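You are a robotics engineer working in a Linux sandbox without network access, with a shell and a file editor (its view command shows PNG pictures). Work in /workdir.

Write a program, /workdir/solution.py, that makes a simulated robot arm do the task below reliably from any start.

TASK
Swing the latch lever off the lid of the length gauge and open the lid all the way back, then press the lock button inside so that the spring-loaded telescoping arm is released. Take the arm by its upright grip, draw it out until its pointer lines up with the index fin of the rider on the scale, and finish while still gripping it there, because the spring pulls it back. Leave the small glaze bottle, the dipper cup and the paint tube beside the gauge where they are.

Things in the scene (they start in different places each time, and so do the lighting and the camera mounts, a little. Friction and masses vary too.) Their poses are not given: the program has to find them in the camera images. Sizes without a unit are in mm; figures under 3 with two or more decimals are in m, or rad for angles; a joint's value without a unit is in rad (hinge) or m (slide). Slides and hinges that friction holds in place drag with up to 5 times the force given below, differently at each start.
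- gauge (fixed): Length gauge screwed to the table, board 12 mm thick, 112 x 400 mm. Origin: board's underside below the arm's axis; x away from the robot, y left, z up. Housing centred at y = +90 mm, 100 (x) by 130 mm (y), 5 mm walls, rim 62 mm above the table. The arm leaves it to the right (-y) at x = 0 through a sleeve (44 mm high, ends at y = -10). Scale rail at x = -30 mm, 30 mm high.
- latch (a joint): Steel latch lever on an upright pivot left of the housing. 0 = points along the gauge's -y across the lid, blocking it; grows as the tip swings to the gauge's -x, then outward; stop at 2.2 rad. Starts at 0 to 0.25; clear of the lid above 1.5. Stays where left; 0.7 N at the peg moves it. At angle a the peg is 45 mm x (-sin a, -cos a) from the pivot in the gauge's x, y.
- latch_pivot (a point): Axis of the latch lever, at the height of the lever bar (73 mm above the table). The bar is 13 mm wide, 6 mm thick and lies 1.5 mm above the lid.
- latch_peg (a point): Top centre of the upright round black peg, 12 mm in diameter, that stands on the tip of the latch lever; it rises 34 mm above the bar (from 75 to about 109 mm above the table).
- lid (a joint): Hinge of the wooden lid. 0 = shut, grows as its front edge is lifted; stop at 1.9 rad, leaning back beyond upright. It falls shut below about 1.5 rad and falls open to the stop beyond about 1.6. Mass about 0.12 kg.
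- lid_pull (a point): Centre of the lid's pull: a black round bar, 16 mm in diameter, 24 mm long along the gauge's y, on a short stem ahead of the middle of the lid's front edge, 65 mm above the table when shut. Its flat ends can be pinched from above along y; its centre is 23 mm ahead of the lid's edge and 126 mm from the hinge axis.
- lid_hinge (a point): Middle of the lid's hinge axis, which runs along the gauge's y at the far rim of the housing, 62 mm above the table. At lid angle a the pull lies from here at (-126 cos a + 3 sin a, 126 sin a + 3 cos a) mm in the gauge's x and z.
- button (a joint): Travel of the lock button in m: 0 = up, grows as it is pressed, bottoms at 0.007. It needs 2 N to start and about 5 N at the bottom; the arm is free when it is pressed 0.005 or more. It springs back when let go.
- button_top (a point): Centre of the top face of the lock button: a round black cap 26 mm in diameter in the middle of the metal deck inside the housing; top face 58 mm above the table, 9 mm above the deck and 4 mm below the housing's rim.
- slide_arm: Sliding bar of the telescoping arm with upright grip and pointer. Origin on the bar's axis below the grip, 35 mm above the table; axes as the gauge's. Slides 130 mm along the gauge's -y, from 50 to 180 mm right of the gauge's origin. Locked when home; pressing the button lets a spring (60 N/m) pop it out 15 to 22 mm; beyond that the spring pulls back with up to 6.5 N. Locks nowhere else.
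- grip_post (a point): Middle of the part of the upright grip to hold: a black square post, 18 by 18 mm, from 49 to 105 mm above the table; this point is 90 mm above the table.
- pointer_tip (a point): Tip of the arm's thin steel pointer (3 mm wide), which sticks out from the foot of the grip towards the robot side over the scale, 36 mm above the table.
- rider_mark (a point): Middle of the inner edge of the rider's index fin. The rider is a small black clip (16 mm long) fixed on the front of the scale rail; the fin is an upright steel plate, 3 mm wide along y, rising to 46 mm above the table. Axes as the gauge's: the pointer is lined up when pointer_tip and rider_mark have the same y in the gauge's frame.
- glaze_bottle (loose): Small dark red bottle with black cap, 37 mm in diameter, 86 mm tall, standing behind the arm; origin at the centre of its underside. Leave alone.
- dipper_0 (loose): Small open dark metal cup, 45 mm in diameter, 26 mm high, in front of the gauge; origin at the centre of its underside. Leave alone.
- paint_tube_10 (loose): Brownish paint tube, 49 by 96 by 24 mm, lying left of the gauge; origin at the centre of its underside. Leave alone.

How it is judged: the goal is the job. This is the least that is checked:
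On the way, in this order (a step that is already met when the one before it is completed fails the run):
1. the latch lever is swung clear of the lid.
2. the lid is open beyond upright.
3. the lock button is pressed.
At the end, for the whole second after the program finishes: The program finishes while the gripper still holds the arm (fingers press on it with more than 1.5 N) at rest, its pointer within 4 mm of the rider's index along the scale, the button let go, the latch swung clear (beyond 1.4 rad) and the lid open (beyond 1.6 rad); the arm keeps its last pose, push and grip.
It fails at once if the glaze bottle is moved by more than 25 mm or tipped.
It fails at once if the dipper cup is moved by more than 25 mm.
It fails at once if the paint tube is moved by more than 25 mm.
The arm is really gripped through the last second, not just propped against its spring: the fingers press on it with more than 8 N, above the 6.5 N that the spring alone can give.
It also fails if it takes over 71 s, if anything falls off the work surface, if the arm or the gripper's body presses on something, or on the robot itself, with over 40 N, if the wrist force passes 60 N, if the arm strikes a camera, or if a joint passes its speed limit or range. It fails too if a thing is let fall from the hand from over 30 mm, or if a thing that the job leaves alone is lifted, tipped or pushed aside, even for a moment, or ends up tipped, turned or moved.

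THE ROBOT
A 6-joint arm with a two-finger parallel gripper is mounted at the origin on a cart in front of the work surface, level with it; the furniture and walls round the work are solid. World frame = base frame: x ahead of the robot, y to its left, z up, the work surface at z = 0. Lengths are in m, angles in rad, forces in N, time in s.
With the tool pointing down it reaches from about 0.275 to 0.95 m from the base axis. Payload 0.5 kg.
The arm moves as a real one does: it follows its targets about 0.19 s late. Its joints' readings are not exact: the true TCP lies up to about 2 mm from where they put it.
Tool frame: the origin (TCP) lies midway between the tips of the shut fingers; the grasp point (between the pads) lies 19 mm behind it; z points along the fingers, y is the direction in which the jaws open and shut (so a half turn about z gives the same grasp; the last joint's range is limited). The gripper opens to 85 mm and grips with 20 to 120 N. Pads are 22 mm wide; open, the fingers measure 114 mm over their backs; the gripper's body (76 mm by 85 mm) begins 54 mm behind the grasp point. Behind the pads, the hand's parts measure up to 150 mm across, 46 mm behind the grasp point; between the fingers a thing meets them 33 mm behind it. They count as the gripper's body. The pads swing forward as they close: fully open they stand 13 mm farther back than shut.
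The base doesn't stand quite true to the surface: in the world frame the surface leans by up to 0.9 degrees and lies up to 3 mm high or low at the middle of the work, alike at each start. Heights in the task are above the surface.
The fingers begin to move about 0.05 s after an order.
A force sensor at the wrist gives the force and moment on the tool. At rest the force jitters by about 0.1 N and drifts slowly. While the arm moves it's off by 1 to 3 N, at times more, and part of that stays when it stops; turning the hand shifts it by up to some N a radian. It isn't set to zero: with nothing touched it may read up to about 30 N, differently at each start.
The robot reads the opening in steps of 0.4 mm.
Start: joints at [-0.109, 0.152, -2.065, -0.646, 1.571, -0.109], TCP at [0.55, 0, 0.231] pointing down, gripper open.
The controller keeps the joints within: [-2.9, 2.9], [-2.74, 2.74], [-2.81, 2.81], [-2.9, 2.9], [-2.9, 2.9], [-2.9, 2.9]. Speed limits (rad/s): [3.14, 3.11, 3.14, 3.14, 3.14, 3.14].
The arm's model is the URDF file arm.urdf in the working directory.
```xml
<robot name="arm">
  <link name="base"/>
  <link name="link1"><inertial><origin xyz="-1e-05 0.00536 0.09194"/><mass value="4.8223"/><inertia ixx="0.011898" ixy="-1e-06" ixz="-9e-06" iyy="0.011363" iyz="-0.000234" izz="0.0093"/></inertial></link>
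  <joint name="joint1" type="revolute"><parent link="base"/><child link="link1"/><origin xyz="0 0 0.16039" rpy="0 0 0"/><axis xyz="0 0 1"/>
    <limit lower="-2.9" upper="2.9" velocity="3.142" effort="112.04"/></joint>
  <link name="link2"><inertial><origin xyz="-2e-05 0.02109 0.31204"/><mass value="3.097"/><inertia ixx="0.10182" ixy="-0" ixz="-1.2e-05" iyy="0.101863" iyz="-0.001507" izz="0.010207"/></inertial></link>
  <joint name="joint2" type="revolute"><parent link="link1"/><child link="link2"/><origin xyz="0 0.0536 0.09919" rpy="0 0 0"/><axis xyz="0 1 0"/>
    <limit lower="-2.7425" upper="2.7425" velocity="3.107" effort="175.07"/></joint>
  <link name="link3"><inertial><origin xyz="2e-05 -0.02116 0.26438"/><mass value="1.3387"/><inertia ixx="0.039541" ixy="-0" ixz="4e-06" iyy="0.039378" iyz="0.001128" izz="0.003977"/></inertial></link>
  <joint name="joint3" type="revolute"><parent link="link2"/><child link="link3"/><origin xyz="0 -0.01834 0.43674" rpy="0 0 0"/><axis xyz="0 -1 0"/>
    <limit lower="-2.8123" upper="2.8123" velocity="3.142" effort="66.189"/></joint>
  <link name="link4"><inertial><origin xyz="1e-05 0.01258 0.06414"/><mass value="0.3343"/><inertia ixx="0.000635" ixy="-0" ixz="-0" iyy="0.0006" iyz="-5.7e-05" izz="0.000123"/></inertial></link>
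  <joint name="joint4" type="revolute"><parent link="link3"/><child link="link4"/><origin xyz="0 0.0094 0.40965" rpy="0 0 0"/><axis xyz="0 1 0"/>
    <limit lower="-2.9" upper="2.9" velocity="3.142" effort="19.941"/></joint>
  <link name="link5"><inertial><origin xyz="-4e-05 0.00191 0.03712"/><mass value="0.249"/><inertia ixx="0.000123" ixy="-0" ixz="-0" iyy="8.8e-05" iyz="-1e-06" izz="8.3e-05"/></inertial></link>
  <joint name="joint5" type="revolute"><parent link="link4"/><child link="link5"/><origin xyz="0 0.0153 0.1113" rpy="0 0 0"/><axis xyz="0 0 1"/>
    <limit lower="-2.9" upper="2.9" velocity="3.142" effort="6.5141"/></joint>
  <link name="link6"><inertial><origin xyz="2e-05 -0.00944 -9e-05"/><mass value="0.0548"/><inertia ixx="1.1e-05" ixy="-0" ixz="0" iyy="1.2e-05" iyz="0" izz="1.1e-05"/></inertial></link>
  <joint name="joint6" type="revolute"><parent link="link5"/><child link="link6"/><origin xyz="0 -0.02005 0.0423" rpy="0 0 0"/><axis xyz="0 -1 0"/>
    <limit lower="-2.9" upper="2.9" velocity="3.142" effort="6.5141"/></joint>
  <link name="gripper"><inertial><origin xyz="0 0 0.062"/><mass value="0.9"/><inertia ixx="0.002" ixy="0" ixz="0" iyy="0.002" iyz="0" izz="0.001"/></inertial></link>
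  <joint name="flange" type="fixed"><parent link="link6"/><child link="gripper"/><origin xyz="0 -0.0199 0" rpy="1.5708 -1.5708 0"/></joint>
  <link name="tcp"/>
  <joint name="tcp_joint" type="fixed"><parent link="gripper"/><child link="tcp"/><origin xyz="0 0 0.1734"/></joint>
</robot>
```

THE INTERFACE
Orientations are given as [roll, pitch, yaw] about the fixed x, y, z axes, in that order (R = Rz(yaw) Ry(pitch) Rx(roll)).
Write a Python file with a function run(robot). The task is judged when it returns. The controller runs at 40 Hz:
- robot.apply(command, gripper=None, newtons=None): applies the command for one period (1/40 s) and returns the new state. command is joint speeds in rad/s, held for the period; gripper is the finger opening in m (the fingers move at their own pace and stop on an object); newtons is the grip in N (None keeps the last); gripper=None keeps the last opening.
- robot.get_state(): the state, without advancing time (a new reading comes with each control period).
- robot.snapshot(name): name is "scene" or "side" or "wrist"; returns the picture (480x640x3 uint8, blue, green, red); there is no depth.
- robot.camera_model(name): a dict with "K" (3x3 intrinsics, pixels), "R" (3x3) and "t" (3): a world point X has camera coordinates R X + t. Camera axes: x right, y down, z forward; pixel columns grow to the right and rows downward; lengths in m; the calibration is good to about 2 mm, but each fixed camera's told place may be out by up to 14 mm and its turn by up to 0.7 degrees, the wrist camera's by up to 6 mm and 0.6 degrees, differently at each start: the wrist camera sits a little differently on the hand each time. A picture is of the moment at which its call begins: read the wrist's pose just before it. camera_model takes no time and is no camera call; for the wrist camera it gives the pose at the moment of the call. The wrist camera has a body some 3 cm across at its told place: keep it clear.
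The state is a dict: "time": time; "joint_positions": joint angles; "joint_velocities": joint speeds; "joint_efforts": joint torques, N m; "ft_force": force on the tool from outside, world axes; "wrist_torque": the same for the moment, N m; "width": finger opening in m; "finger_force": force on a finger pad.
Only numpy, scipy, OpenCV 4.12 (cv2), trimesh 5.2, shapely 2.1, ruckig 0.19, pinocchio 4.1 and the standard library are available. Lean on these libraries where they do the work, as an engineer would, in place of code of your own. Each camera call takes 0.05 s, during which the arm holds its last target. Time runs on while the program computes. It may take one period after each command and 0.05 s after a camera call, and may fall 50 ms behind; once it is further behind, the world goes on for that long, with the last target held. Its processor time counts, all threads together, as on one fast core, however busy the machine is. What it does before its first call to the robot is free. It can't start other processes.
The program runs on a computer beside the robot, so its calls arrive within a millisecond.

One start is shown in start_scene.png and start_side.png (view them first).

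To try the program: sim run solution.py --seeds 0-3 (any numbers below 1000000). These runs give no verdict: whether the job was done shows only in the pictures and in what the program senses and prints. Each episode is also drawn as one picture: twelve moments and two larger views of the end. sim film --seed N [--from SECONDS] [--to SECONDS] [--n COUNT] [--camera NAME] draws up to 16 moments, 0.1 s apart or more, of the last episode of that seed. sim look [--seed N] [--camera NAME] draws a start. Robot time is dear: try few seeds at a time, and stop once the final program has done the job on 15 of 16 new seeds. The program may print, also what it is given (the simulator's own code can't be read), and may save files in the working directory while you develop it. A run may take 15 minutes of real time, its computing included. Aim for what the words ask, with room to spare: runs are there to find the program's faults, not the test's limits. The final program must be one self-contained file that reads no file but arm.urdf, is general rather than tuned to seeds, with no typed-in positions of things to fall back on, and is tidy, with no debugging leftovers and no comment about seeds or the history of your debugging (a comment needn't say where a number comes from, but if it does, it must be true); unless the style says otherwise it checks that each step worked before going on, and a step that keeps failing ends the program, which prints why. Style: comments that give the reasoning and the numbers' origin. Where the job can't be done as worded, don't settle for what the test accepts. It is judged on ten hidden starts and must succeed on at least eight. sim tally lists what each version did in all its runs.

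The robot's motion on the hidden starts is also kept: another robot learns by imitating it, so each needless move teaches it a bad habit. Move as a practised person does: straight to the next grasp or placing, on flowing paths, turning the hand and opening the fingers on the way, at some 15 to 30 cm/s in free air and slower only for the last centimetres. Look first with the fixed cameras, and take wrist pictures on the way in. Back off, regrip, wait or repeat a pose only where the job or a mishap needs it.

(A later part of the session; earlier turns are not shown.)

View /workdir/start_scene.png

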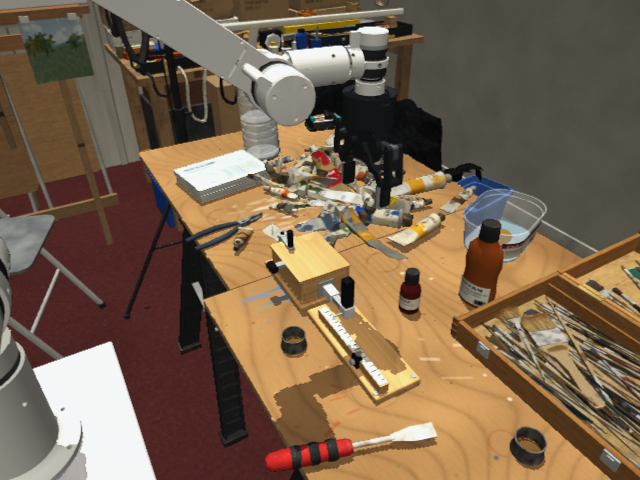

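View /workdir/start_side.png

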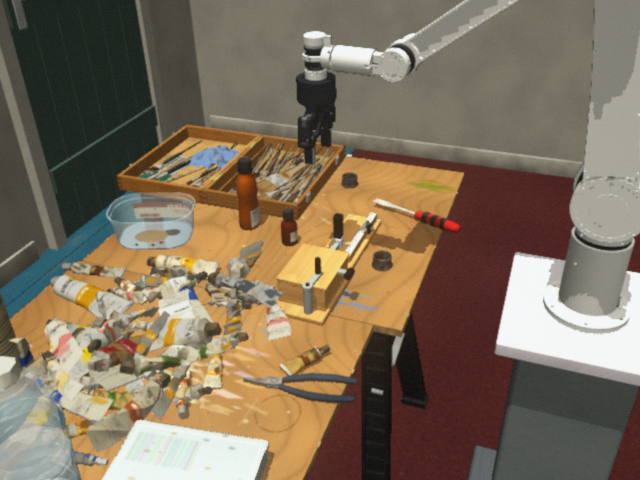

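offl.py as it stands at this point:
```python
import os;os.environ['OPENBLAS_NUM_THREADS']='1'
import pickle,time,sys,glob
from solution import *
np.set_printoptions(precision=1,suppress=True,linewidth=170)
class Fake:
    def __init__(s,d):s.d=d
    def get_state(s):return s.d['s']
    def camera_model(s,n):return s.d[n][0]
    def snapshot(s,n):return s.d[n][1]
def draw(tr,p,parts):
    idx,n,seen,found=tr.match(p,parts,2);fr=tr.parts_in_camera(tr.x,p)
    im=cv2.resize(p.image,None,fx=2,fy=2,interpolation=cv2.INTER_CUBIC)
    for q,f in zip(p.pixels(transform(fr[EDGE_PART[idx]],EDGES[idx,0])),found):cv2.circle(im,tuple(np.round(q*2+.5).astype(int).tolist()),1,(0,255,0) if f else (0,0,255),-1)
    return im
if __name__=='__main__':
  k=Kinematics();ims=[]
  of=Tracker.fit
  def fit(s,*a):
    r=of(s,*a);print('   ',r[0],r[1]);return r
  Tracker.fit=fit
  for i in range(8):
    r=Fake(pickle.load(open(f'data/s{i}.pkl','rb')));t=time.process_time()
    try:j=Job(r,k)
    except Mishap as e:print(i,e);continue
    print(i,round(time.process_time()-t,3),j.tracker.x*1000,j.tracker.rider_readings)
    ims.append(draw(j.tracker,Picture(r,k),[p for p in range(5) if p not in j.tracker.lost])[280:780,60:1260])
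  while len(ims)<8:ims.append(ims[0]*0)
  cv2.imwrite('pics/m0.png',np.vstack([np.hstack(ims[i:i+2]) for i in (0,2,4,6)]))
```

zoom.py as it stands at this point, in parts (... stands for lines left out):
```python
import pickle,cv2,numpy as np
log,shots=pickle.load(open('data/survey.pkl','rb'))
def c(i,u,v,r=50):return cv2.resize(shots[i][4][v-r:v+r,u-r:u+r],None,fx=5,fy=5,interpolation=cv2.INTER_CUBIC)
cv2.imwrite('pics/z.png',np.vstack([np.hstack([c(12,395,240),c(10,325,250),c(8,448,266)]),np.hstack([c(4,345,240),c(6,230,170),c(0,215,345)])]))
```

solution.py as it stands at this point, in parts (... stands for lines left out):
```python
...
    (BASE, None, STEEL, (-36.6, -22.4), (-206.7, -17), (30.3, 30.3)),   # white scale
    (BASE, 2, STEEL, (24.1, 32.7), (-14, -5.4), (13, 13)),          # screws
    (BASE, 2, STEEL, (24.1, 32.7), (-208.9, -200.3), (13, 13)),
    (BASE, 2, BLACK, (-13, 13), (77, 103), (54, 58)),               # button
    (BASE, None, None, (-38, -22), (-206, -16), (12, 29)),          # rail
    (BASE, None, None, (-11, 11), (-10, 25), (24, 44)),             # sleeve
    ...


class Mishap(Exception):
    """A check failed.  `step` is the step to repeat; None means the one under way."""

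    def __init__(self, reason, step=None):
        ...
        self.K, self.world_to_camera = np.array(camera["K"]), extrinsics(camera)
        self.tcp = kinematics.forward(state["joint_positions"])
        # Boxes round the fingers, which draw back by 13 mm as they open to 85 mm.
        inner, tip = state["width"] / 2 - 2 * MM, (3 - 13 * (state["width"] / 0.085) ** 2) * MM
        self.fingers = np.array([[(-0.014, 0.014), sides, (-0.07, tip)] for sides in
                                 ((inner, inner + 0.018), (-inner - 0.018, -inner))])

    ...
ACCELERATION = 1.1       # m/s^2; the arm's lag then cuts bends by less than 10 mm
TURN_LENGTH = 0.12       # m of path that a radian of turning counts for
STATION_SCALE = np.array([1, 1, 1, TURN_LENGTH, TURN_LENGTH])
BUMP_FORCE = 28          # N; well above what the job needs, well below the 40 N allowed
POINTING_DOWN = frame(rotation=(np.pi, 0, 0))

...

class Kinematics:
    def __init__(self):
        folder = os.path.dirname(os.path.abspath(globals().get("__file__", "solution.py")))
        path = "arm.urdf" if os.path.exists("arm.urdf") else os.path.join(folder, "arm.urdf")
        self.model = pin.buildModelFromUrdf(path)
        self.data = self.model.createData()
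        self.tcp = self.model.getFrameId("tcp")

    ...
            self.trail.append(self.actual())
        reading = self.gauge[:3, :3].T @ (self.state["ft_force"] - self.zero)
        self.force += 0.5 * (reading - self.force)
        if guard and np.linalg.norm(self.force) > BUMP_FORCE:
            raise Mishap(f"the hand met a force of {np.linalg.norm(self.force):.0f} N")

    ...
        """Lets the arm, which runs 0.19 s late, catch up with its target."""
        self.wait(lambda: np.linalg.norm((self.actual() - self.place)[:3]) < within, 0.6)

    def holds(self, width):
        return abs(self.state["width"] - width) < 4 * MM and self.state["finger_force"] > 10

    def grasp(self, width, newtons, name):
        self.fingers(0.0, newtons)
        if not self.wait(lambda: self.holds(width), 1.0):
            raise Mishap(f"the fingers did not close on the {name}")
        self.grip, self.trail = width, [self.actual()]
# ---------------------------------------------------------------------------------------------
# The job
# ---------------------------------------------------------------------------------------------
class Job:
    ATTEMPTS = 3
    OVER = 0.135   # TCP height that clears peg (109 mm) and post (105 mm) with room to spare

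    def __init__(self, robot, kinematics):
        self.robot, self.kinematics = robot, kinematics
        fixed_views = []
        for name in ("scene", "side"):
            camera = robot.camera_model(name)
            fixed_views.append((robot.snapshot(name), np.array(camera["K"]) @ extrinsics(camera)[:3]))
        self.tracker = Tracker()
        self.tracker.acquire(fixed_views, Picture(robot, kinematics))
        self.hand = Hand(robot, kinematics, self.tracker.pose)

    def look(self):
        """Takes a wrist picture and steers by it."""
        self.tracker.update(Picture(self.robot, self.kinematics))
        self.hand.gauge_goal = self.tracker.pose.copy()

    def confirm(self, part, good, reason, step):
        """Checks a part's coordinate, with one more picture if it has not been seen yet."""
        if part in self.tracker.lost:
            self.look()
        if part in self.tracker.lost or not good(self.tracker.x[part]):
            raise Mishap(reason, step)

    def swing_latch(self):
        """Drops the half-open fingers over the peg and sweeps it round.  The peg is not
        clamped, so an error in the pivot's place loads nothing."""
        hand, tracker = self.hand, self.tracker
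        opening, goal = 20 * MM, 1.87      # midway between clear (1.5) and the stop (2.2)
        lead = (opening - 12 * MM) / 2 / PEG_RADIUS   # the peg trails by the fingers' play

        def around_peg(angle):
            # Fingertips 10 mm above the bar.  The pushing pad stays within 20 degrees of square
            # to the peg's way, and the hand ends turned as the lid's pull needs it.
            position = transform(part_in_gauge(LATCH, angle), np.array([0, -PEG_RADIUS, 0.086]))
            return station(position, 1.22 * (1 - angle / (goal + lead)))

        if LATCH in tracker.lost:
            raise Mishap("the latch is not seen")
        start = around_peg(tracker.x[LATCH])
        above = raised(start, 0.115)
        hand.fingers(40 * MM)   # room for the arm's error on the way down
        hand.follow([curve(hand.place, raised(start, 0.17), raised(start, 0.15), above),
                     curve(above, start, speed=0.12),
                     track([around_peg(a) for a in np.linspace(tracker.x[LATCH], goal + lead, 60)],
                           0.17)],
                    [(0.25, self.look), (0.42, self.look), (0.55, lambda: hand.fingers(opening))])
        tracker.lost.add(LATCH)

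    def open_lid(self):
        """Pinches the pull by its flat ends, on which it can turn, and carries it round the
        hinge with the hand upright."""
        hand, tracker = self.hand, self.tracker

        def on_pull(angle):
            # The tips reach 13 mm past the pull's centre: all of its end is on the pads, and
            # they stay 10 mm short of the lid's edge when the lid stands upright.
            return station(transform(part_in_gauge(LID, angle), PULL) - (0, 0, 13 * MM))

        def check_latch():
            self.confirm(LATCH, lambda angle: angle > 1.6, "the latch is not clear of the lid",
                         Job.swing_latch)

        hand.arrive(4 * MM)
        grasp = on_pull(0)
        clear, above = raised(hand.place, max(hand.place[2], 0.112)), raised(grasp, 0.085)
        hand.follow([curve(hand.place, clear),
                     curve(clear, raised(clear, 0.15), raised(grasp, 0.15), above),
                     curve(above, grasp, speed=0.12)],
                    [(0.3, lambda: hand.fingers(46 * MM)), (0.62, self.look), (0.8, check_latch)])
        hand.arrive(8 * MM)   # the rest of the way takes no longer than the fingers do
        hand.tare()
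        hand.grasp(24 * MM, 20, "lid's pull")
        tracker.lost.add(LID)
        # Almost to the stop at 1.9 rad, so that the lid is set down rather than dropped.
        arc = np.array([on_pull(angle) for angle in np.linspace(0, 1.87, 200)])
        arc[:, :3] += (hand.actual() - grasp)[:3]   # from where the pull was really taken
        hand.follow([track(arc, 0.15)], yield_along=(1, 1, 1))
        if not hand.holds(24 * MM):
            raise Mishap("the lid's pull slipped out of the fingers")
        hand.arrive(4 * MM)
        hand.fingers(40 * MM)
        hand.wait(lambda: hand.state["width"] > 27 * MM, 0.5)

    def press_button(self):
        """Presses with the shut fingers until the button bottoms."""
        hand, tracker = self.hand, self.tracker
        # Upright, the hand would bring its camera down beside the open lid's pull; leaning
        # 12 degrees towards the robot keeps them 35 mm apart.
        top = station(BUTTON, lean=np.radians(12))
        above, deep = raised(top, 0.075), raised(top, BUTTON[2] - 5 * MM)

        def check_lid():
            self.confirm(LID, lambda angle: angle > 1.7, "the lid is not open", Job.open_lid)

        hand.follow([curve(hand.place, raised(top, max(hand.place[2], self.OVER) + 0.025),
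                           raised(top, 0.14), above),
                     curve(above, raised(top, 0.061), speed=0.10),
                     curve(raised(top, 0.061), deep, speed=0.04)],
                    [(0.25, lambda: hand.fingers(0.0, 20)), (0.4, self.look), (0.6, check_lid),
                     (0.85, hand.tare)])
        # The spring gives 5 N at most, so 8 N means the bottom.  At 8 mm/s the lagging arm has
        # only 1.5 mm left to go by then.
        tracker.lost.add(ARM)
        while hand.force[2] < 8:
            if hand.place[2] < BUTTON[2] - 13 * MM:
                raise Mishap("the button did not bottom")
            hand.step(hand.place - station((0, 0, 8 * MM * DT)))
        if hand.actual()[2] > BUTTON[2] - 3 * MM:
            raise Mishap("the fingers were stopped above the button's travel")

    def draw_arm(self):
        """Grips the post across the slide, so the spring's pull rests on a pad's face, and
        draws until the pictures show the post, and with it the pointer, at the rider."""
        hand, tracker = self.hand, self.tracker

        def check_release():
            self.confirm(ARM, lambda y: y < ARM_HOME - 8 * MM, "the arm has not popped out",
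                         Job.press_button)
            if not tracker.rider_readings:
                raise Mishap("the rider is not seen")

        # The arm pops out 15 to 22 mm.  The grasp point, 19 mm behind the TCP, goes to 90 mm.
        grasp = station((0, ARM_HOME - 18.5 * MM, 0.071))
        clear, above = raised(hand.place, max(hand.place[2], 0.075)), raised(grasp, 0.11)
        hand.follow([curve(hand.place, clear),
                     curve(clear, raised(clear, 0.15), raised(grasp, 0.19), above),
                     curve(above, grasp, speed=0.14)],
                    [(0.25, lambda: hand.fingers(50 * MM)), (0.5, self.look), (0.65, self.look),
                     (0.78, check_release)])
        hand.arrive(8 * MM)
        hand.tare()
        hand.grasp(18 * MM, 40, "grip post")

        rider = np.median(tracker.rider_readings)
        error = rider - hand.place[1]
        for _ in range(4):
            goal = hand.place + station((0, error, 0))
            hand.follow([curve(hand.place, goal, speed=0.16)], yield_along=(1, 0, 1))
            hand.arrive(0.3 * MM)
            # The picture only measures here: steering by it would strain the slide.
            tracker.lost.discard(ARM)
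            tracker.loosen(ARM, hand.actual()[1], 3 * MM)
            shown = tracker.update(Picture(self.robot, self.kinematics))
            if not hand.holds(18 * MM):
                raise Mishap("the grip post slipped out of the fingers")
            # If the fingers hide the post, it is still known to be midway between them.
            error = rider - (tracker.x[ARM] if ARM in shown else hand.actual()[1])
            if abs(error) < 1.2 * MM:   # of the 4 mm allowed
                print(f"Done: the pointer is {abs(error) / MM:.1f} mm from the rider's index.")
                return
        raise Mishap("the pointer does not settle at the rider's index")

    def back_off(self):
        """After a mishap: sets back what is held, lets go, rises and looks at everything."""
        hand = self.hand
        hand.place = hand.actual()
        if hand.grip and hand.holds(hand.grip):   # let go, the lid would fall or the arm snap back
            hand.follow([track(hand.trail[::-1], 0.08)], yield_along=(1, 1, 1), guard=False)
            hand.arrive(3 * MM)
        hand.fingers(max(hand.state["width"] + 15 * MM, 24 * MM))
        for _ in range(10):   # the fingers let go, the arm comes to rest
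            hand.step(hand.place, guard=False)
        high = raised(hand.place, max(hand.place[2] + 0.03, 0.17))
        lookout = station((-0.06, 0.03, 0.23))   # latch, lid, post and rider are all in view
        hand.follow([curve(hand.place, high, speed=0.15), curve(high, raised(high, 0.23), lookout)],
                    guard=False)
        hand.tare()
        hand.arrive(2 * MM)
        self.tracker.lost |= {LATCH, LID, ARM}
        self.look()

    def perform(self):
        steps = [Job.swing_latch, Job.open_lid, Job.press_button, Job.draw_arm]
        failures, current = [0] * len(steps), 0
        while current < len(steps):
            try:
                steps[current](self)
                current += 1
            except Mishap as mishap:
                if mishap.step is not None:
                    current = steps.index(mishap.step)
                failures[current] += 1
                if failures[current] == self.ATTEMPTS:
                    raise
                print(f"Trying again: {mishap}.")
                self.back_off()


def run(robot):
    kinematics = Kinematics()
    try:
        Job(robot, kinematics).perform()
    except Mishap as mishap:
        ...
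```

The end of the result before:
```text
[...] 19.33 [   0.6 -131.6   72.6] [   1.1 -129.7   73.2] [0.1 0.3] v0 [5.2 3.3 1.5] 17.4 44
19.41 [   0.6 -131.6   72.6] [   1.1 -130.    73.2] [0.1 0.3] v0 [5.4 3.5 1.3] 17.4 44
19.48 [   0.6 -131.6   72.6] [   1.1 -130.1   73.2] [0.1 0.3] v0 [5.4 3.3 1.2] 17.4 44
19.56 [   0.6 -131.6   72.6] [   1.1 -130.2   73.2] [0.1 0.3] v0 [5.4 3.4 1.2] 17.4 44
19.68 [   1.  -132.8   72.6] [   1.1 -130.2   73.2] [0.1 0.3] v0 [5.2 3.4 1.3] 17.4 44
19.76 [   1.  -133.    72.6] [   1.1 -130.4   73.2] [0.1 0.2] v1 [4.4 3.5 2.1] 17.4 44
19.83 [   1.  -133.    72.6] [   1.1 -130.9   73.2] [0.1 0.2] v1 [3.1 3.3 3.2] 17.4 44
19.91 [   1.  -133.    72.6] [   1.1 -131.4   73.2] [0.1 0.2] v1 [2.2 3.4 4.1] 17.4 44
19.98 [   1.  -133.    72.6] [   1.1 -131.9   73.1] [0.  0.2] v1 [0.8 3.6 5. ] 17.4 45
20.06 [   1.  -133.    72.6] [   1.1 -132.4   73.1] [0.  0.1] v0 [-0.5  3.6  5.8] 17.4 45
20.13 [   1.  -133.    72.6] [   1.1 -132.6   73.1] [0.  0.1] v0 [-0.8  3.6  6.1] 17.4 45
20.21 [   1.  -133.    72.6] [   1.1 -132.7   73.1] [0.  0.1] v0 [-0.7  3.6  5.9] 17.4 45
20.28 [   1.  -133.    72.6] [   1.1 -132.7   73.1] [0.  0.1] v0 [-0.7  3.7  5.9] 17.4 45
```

View /workdir/pics/m0.png

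View /workdir/pics/film_11_1.png

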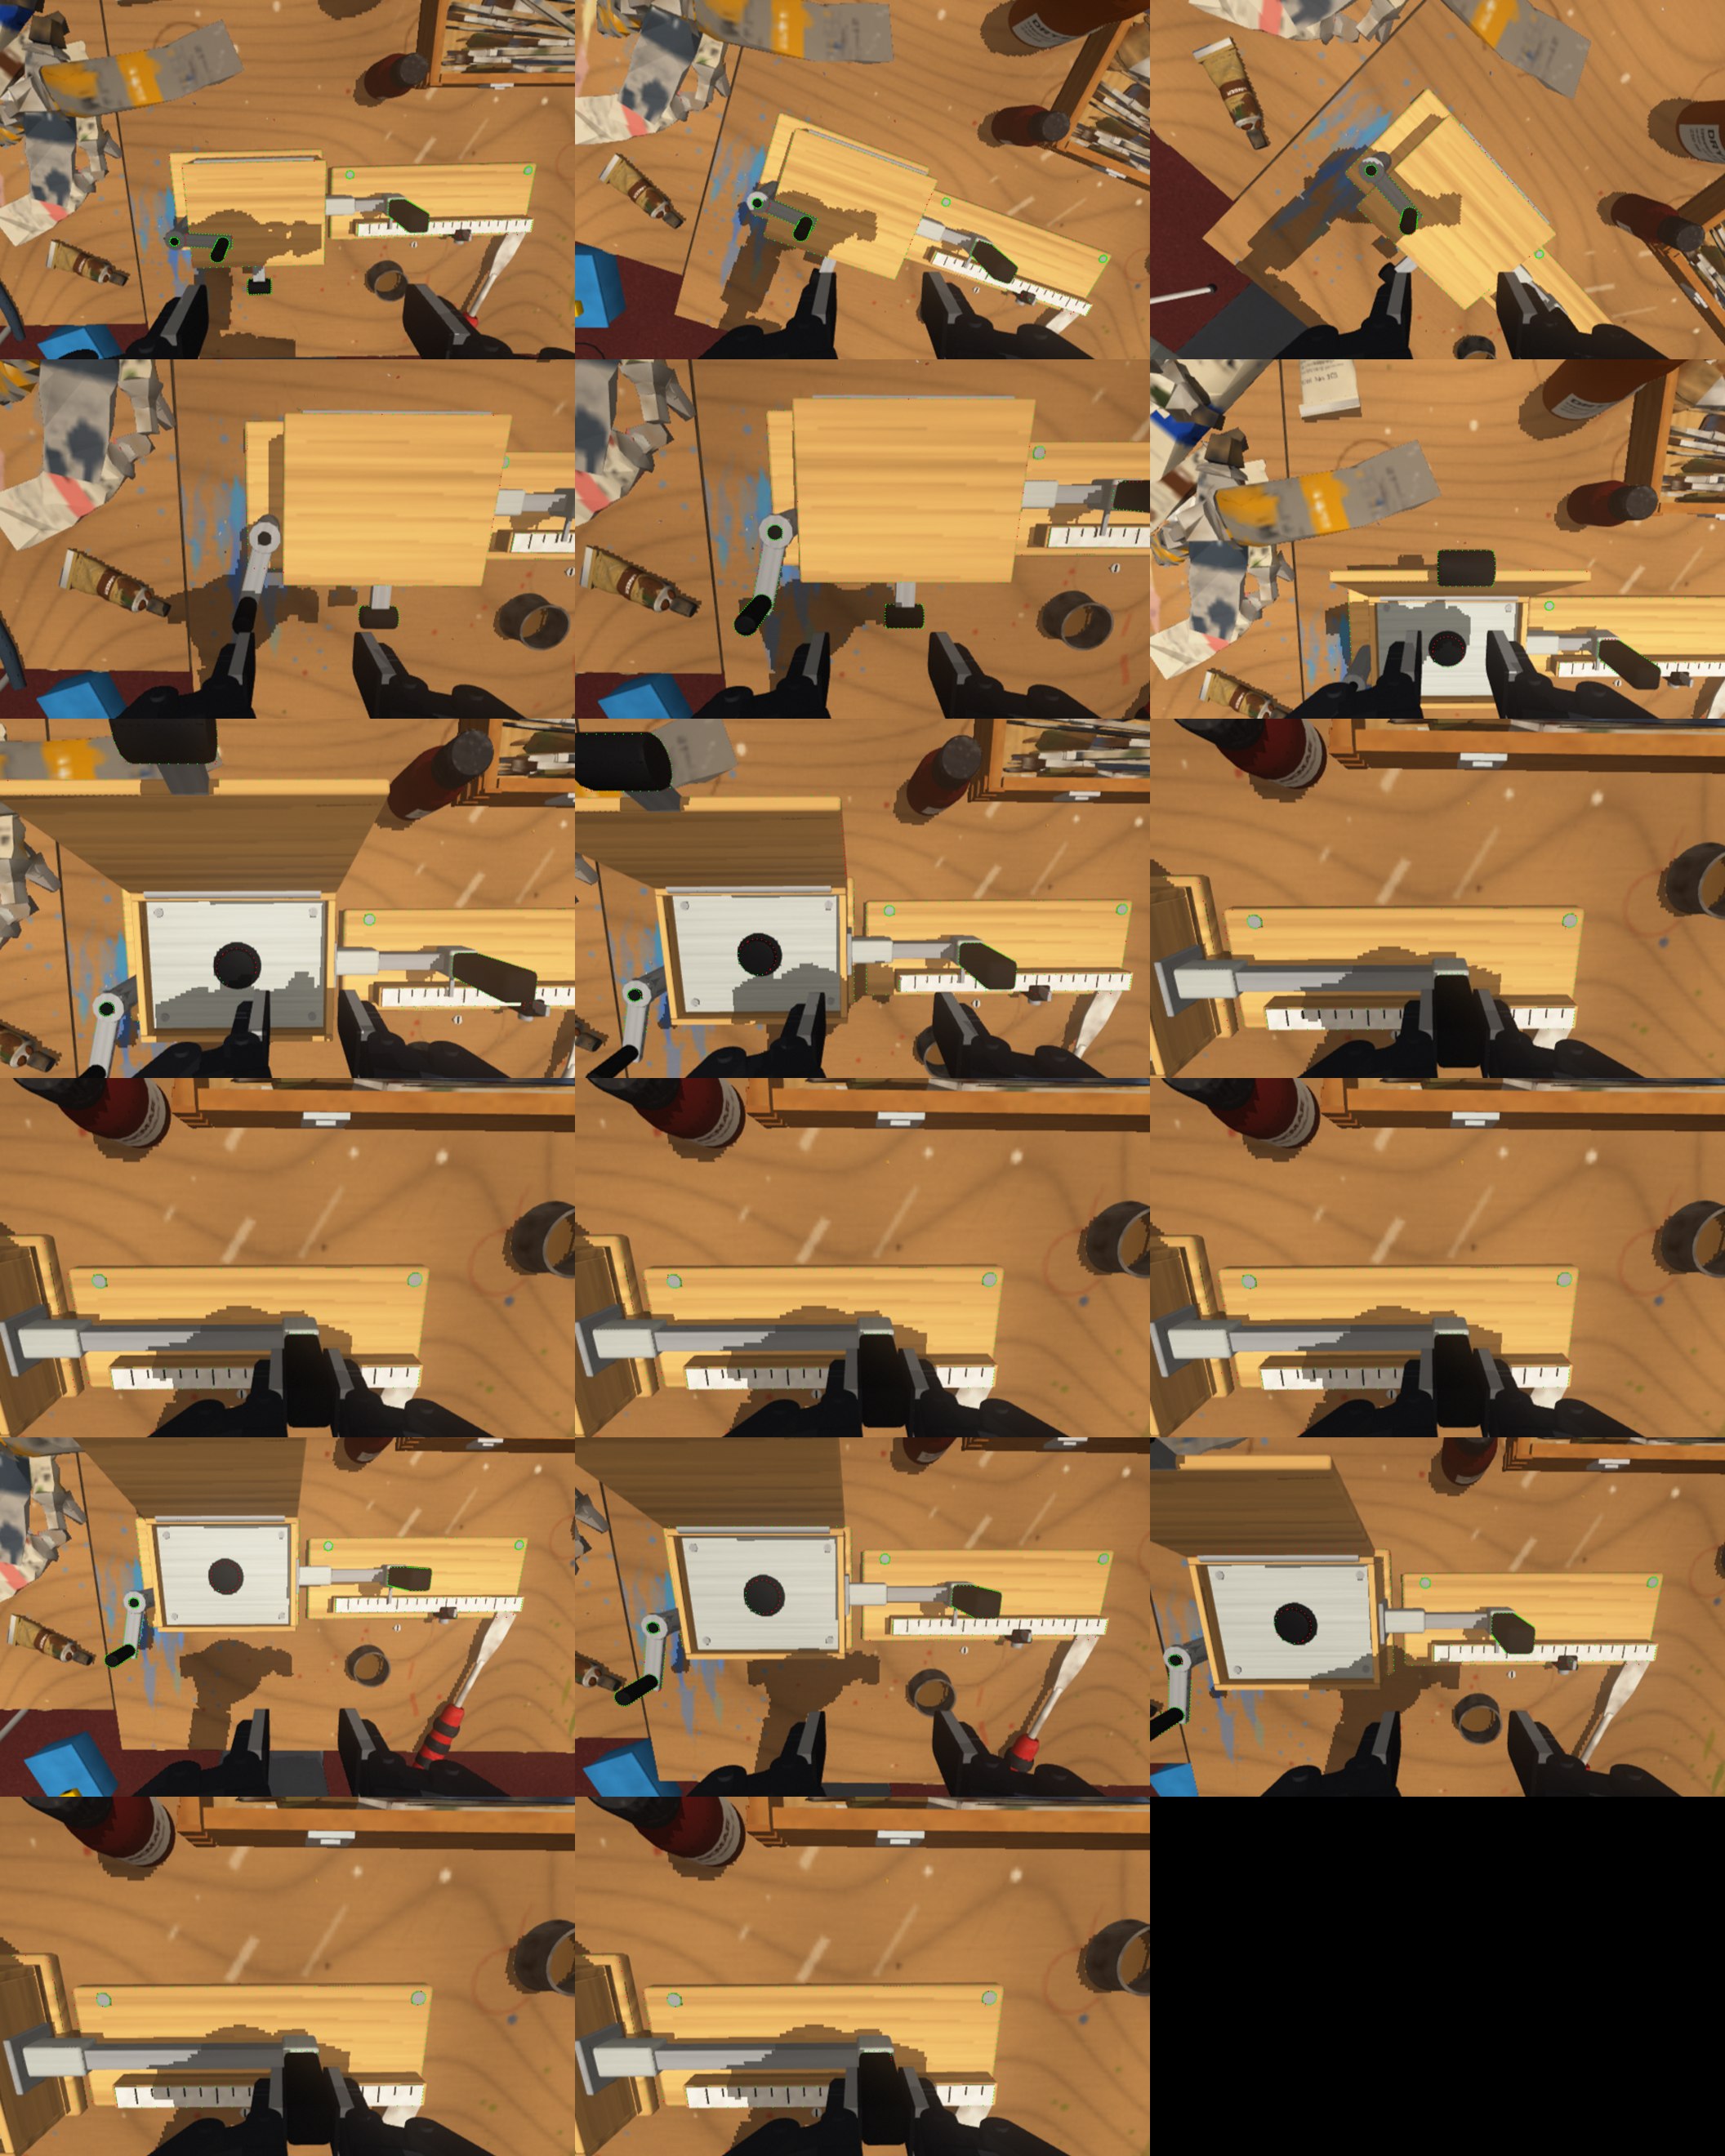

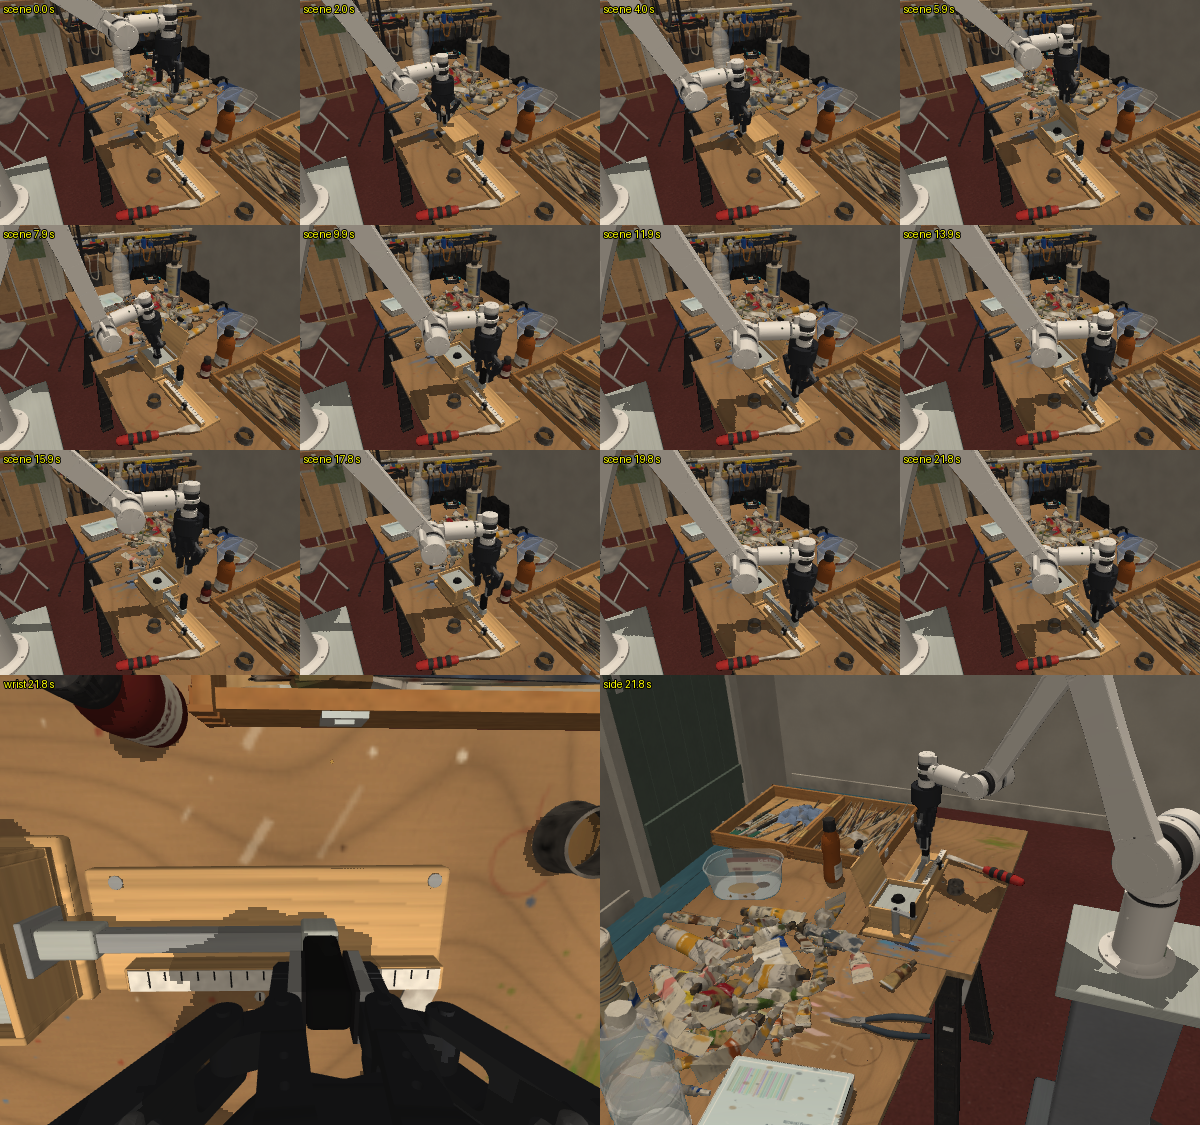

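```bash
cd /workdir; python3 - <<'E'
s=open('solution.py').read()
def R(a,b,n=1):
    global s
    assert s.count(a)>=1,a
    s=s.replace(a,b)
def between(a,b,new):
    global s
    i=s.index(a);j=s.index(b,i);s=s[:i]+new+s[j:]
R("import os\n\n","")
between("        folder = os.path","        self.data =",'        self.model = pin.buildModelFromUrdf("arm.urdf")\n')
R("(77, 103), (54, 58)","(77, 103), (49, 58)")
between('    """A check failed.',"\n\n# ------",'    """A check failed."""\n')
R("(3 - 13 * (state","(1 - 13 * (state");R("[[(-0.014, 0.014), sides","[[(-0.014, 0.011), sides")
R("BUMP_FORCE = 28          # N; well above what the job needs, well below the 40 N allowed","BUMP_FORCE = 25          # N in free air: well below the 40 N that the hand may press with\nCARRY_FORCE = 40         # N while holding something: well below the wrist's 60 N")
R("> BUMP_FORCE:","> (CARRY_FORCE if self.grip else BUMP_FORCE):")
R("""    def holds(self""",'''    def creep(self, axis, speed, done, limit):
        """Moves slowly along one of the gauge's axes until done(); tells if it got there."""
        for _ in range(round(limit / abs(speed * DT))):
            if done():
                return True
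            self.step(self.place + speed * DT * np.eye(5)[axis])
        return done()

    def holds(self''')
between("class Job:","def run(robot)",'''class Job:
    ATTEMPTS = 3
    # A step has worked when the pictures show its part this far along: past the task's 1.5 and
    # 1.6 rad with a margin, and half of the least way that the arm pops out.
    REACHED = {LATCH: lambda angle: angle > 1.6, LID: lambda angle: angle > 1.7,
               ARM: lambda y: y < ARM_HOME - 8 * MM}

    def __init__(self, robot, kinematics):
        self.robot, self.kinematics = robot, kinematics
        fixed_views = []
        for name in ("scene", "side"):
            camera = robot.camera_model(name)
            projection = np.array(camera["K"]) @ extrinsics(camera)[:3]
            fixed_views.append((robot.snapshot(name), projection))
        self.tracker = Tracker()
        self.tracker.acquire(fixed_views, Picture(robot, kinematics))
        self.hand = Hand(robot, kinematics, self.tracker.pose)

    def look(self):
        """Takes a wrist picture and steers by it."""
        self.tracker.update(Picture(self.robot, self.kinematics))
        self.hand.gauge_goal = self.tracker.pose.copy()

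    def reached(self, part):
        return part not in self.tracker.lost and self.REACHED[part](self.tracker.x[part])

    def confirm(self, part, complaint):
        """Checks the step before, with one more picture if those so far leave a doubt."""
        if not self.reached(part):
            self.tracker.lost.add(part)
            self.look()
        if not self.reached(part):
            raise Mishap(complaint)

    def swing_latch(self):
        """Drops the half-open fingers over the peg and sweeps it round with one pad.  The peg
        is not clamped, so an error in the pivot's place loads nothing."""
        hand, tracker = self.hand, self.tracker
        play = 11 * MM   # each side of the 12 mm peg; the arm strays up to 6 mm on the way down
        goal = 1.88      # about midway between clear (1.5) and the stop (2.2)

        def at_peg(angle, ahead):
            # Fingertips 10 mm above the bar.  The pad stays within 20 degrees of square to the
            # peg's way, and the hand ends turned as the lid's pull needs it.
            turn = 1.22 * (1 - angle / goal)
            peg = transform(part_in_gauge(LATCH, angle), np.array([0, -PEG_RADIUS, 0.086]))
            return station(peg + ahead * np.array([-np.sin(turn), np.cos(turn), 0]), turn)

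        if LATCH in tracker.lost:
            raise Mishap("the latch is not seen")
        start = at_peg(tracker.x[LATCH], 0)
        above = raised(start, 0.11)
        arc = [at_peg(angle, play) for angle in np.linspace(tracker.x[LATCH], goal, 100)]
        hand.fingers(12 * MM + 2 * play)
        hand.follow([curve(hand.place, raised(start, 0.17), raised(start, 0.145), above),
                     curve(above, start, start, arc[0], speed=0.12), track(arc, 0.17)],
                    [(0.25, self.look), (0.42, self.look)])
        tracker.lost.add(LATCH)
        hand.arrive(5 * MM)

    def open_lid(self):
        """Pinches the pull by its flat ends, on which it can turn, and carries it round the
        hinge with the hand upright."""
        hand = self.hand

        def on_pull(angle):
            # The tips reach 13 mm past the pull's centre: all of its end is on the pads, and
            # they stay 10 mm short of the lid's edge when the lid stands upright.
            return station(transform(part_in_gauge(LID, angle), PULL) - (0, 0, 13 * MM))

        # Up off the 109 mm peg, over, and down with 11 mm to spare at each end of the pull.
        grasp = on_pull(0)
        clear, above = raised(hand.place, max(hand.place[2], 0.112)), raised(grasp, 0.08)
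        hand.follow([curve(hand.place, clear),
                     curve(clear, raised(clear, 0.15), raised(grasp, 0.15), above),
                     curve(above, grasp, speed=0.12)],
                    [(0.3, lambda: hand.fingers(46 * MM)), (0.7, self.look),
                     (0.8, lambda: self.confirm(LATCH, "the latch is not clear of the lid"))])
        hand.grasp(24 * MM, 20, "lid's pull")   # the lightest grip lets it turn most easily
        self.tracker.lost.add(LID)
        # Almost to the stop at 1.9 rad, so that the lid is set down rather than dropped.
        arc = np.array([on_pull(angle) for angle in np.linspace(0, 1.89, 200)])
        arc[:, :3] += (hand.actual() - grasp)[:3]   # from where the pull was really taken
        hand.follow([track(arc, 0.15)], yield_along=(1, 1, 1))
        if not hand.holds(24 * MM):
            raise Mishap("the lid's pull slipped out of the fingers")
        hand.arrive(5 * MM)
        hand.fingers(40 * MM)
        if not hand.wait(lambda: hand.state["width"] > 26 * MM, 0.5):
            raise Mishap("the fingers did not let go of the lid's pull")

    def press_button(self):
        """Presses with the shut fingers until the button bottoms."""
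        hand = self.hand
        # Upright, the hand would bring its camera down against the open lid's pull; leaning
        # 12 degrees towards the robot keeps them some 30 mm apart.
        top = station(BUTTON, lean=np.radians(12))
        above, near = raised(top, 0.075), raised(top, 0.06)
        hand.follow([curve(hand.place, raised(top, max(hand.place[2], 0.18)), raised(top, 0.14),
                           above),
                     curve(above, near, speed=0.12),
                     curve(near, raised(top, BUTTON[2] - 5 * MM), speed=0.04)],
                    [(0.25, lambda: hand.fingers(0.0, 20)), (0.4, self.look),
                     (0.55, lambda: self.confirm(LID, "the lid is not open")), (0.85, hand.tare)])
        self.tracker.lost.add(ARM)
        # The button's spring gives 5 N at most, so 9 N means the bottom.  At 8 mm/s the lagging
        # arm has only 1.5 mm left to go by then.
        if not hand.creep(2, -8 * MM, lambda: hand.force[2] > 9, 8 * MM):
            raise Mishap("the button did not bottom")

    def draw_arm(self):
        """Grips the post across the slide, so that the spring's pull rests on a pad's face,
        and draws it, and with it the pointer, to the rider."""
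        hand, tracker = self.hand, self.tracker

        def check_arm_and_rider():
            self.confirm(ARM, "the arm has not popped out")
            if not tracker.rider_readings:
                self.look()
            if not tracker.rider_readings:
                raise Mishap("the rider is not seen")

        # Up out of the housing and over the 105 mm post, which has popped out by 15 to 22 mm.
        # The grasp point, 19 mm behind the TCP, goes to 90 mm.
        grasp = station((0, ARM_HOME - 18.5 * MM, 0.071))
        clear, above = raised(hand.place, max(hand.place[2], 0.075)), raised(grasp, 0.105)
        hand.follow([curve(hand.place, clear),
                     curve(clear, raised(clear, 0.14), raised(grasp, 0.185), above),
                     curve(above, grasp, speed=0.14)],
                    [(0.25, lambda: hand.fingers(50 * MM)), (0.58, self.look), (0.7, self.look),
                     (0.78, check_arm_and_rider)])
        hand.grasp(18 * MM, 40, "grip post")

        rider = np.median(tracker.rider_readings)
        goal = rider   # for the TCP's y, as the post sits midway between the fingers
        hand.follow([curve(hand.place, np.r_[hand.place[0], goal, hand.place[2:]], speed=0.17)],
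                    yield_along=(1, 0, 1))
        for _ in range(3):
            # Friction and the spring leave the arm some 1.5 mm short of its target, so the last
            # bit goes by the joint readings.  At 4 mm/s the arm's lag adds the final 0.8 mm.
            way = np.sign(goal - hand.actual()[1])
            hand.creep(1, way * 4 * MM, lambda: way * (goal - hand.actual()[1]) < 0.8 * MM, 12 * MM)
            hand.wait(lambda: False, 0.2)   # the lag runs out
            # This picture only measures: steering by it would strain the slide.
            tracker.loosen(ARM, hand.actual()[1], 3 * MM)
            shown = tracker.update(Picture(self.robot, self.kinematics))
            if not hand.holds(18 * MM):
                raise Mishap("the grip post slipped out of the fingers")
            error = rider - (tracker.x[ARM] if ARM in shown else hand.actual()[1])
            if abs(error) < 1.8 * MM:   # of the 4 mm allowed
                source = "wrist picture" if ARM in shown else "joint readings"
                print(f"Done: pointer {abs(error) / MM:.1f} mm from the index, by the {source}.")
                return
            goal = hand.actual()[1] + error
        raise Mishap("the pointer does not settle at the rider's index")

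    def back_off(self):
        """After a mishap: sets back what is held, lets go, rises and looks at everything."""
        hand = self.hand
        hand.place = hand.actual()
        if hand.grip and hand.holds(hand.grip):   # let go, the lid would fall or the arm snap back
            hand.follow([track(hand.trail[::-1], 0.08)], yield_along=(1, 1, 1), guard=False)
            hand.arrive(3 * MM)
        hand.fingers(max(hand.state["width"] + 15 * MM, 24 * MM))
        for _ in range(10):   # the fingers let go, the arm comes to rest
            hand.step(hand.place, guard=False)
        high = raised(hand.place, max(hand.place[2] + 0.03, 0.17))
        lookout = station((-0.02, 0.03, 0.23))   # latch, lid, post and rider are all in view
        hand.follow([curve(hand.place, high, speed=0.15), curve(high, raised(high, 0.23), lookout)],
                    guard=False)
        hand.arrive(3 * MM)
        hand.tare()
        self.tracker.lost |= {LATCH, LID, ARM}
        self.look()

    def perform(self):
        """Each step checks the one before on its way in.  After a mishap the job goes on with
        the first step that the pictures do not show done."""
        steps = [self.swing_latch, self.open_lid, self.press_button, self.draw_arm]
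        failures, current = [0] * len(steps), 0
        while current < len(steps):
            try:
                steps[current]()
                current += 1
            except Mishap as mishap:
                failures[current] += 1
                if failures[current] == self.ATTEMPTS:
                    raise
                print(f"Trying again: {mishap}.")
                self.back_off()
                current = [self.reached(LATCH), self.reached(LID), self.reached(ARM), False].index(False)


''')
R("""        self.fingers(0.0, newtons)
""","""        self.arrive(8 * MM)   # the rest of the way takes no longer than the fingers do
        self.tare()
        self.fingers(0.0, newtons)
""")
R("""                current = [self.reached(LATCH), self.reached(LID), self.reached(ARM), False].index(False)
""","""                done = [self.reached(part) for part in (LATCH, LID, ARM)] + [False]
                current = done.index(False)
""")
open('solution.py','w').write(s)
E
cat > summ.py <<'E'
from offl import *
# per run: forces by phase, clearances, rider readings, independent end check in the fixed cameras
ims=[]
for k in sys.argv[1:]:
    L=pickle.load(open(f'data/r{k}.pkl','rb'));S=np.array(L['steps']);A=S[:,6:9]*1000;F=np.linalg.norm(S[:,11:14],axis=1);w=S[:,14]*1000;ff=S[:,15]
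    lid=(ff>10)&(abs(w-24)<3)&(A[:,1]>60);post=(ff>10)&(A[:,1]<-40);t0=S[lid,0][0];t1=S[lid,0][-1];btn=(S[:,0]>t1+.3)&(A[:,2]<62)&(A[:,1]>60)
    P=L['pics'];a0=P[2]['x'][0];peg=np.array([-20-45*np.sin(a0),167-45*np.cos(a0)]);i=np.argmax(A[:,2]<109);tn=S[i,9]
    e=(A[i,:2]-peg)@[-np.sin(tn),np.cos(tn)]
    j=np.argmax((A[:,2]<106)&(A[:,1]<0)&(S[:,0]>t1));e0=A[lid][0];e1=A[lid][-1]-e0+[-126,0,3]
    print(k,'T%.1f'%S[-1,0],'F latch %.0f lid %.0f btn %.0f post %.0f'%(F[S[:,0]<t0-.3].max(),F[lid].max(),F[btn].max(),F[post].max()),'pegerr %.1f'%e,'pull',e0,'release %.2f'%(np.arctan2(e1[2],-e1[0])-.024),'btn',A[btn][A[btn][:,2].argmin()],'post in',A[j],'end',A[-1])
    print('   x',P[-1]['x'][:3]*1000,'lost',[tuple(p['lost']) for p in P],'rider',np.array(P[-1]['rider'])*1000,[len(p['rider']) for p in P],'armcnt',P[-1]['cnt'][0][2],P[-1]['cnt'][1][2],'base',[round(float(p['cnt'][1][3]/p['cnt'][0][3]),2) for p in P])
    x=P[-1]['x'];X=transform(frame(x[3:6],x[6:9]),np.array([-.03,x[2],.04]));row=[]
    for n in('scene','side'):
        m,im=L['end'][n];p=np.array(m['K'])@(np.array(m['R'])@X+m['t']);u,v=(p[:2]/p[2]).astype(int)
        row.append(cv2.resize(im[v-30:v+30,u-30:u+30],None,fx=6,fy=6,interpolation=cv2.INTER_CUBIC))
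    tr=Tracker();tr.x=x;Q=Picture.__new__(Picture);Q.__dict__=P[-1]['p'];row.append(draw(tr,Q,[2,3])[440:800,500:900])
    ims.append(np.hstack(row))
if len(ims)%2:ims.append(ims[0]*0)
cv2.imwrite('pics/z.png',np.vstack([np.hstack(ims[i:i+2]) for i in range(0,len(ims),2)]))
E
cat solution.py wrap.py > dev.py; sim run dev.py --seeds 3-6 | tee out.txt; python3 summ.py $(awk '/key/{print $2}' out.txt)
```

View /workdir/pics/z.png

```text
seed 3: ran (12.67 s, 0.07 s of it while the program computed)
  peaks (forces smoothed over 0.04 s; joint_speed as a share of its limit): {'wrist_N': 21.14, 'joint_speed': 0.43}
  printed:
    Done: pointer 0.7 mm from the index, by the wrist picture.
    key 41831
seed 4: ran (12.74 s, 0.07 s of it while the program computed)
  peaks (forces smoothed over 0.04 s; joint_speed as a share of its limit): {'wrist_N': 21.2, 'joint_speed': 0.42}
  printed:
    Done: pointer 0.4 mm from the index, by the wrist picture.
    key 42050
seed 5: ran (12.77 s, 0.07 s of it while the program computed)
  peaks (forces smoothed over 0.04 s; joint_speed as a share of its limit): {'wrist_N': 30.05, 'joint_speed': 0.42}
  printed:
    Done: pointer 0.1 mm from the index, by the wrist picture.
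    key 41994
seed 6: ran (12.41 s, 0.06 s of it while the program computed)
  peaks (forces smoothed over 0.04 s; joint_speed as a share of its limit): {'wrist_N': 20.37, 'joint_speed': 0.42}
  printed:
    Done: pointer 0.1 mm from the index, by the wrist picture.
    key 41796
seed 3 drawn, picture: /workdir/pics/film_15_3.png
seed 4 drawn, picture: /workdir/pics/film_15_4.png
seed 5 drawn, picture: /workdir/pics/film_15_5.png
seed 6 drawn, picture: /workdir/pics/film_15_6.png
4 run
41831 T11.2 F latch 4 lid 20 btn 19 post 9 pegerr -5.0 pull [-73.9  90.   54.6] release 1.84 btn [ 2.7 89.1 53.7] post in [ -0.4 -62.8 105.3] end [   1.  -140.2   72.9]
   x [1826.4 1891.9 -139.6] lost [(), (), (), (), (), (), (), ()] rider [-140.2] [0, 0, 0, 0, 0, 0, 1, 1] armcnt 10 10 base [0.81, 0.95, 0.83, 0.96, 0.81, 0.71, 0.82, 0.75]
42050 T11.3 F latch 8 lid 18 btn 20 post 11 pegerr -5.1 pull [-74.   90.2  54.5] release 1.85 btn [ 2.9 89.4 53.9] post in [  0.5 -63.4 102.6] end [   1.  -145.    72.8]
   x [1810.5 1893.4 -144.4] lost [(), (), (), (), (), (), (), ()] rider [-145.  -144.8] [0, 0, 0, 0, 0, 1, 2, 2] armcnt 9 9 base [0.95, 0.93, 0.84, 0.96, 0.83, 0.78, 0.85, 0.74]
41994 T11.3 F latch 6 lid 18 btn 19 post 31 pegerr -4.0 pull [-74.3  90.1  54.5] release 1.84 btn [ 2.8 89.6 53.6] post in [  1.6 -64.  103.6] end [   1.  -143.5   73. ]
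   x [1817.6 1894.1 -143.2] lost [(), (), (), (), (), (), (), ()] rider [-143.3 -143.  -143.3] [1, 1, 1, 1, 1, 2, 3, 3] armcnt 9 7 base [0.95, 0.9, 0.61, 0.63, 0.76, 0.73, 0.88, 0.84]
41796 T11.0 F latch 3 lid 20 btn 19 post 9 pegerr -4.9 pull [-74.2  90.1  54.4] release 1.85 btn [ 2.8 89.3 53.8] post in [  0.1 -62.9 105.9] end [   1.1 -129.7   72.9]
   x [1826.3 1893.3 -129.2] lost [(), (), (), (), (), (), (), ()] rider [-129.2 -129.2] [1, 1, 1, 1, 1, 1, 2, 2] armcnt 10 9 base [0.97, 0.98, 1.0, 0.98, 0.79, 0.87, 0.9, 0.92]
```

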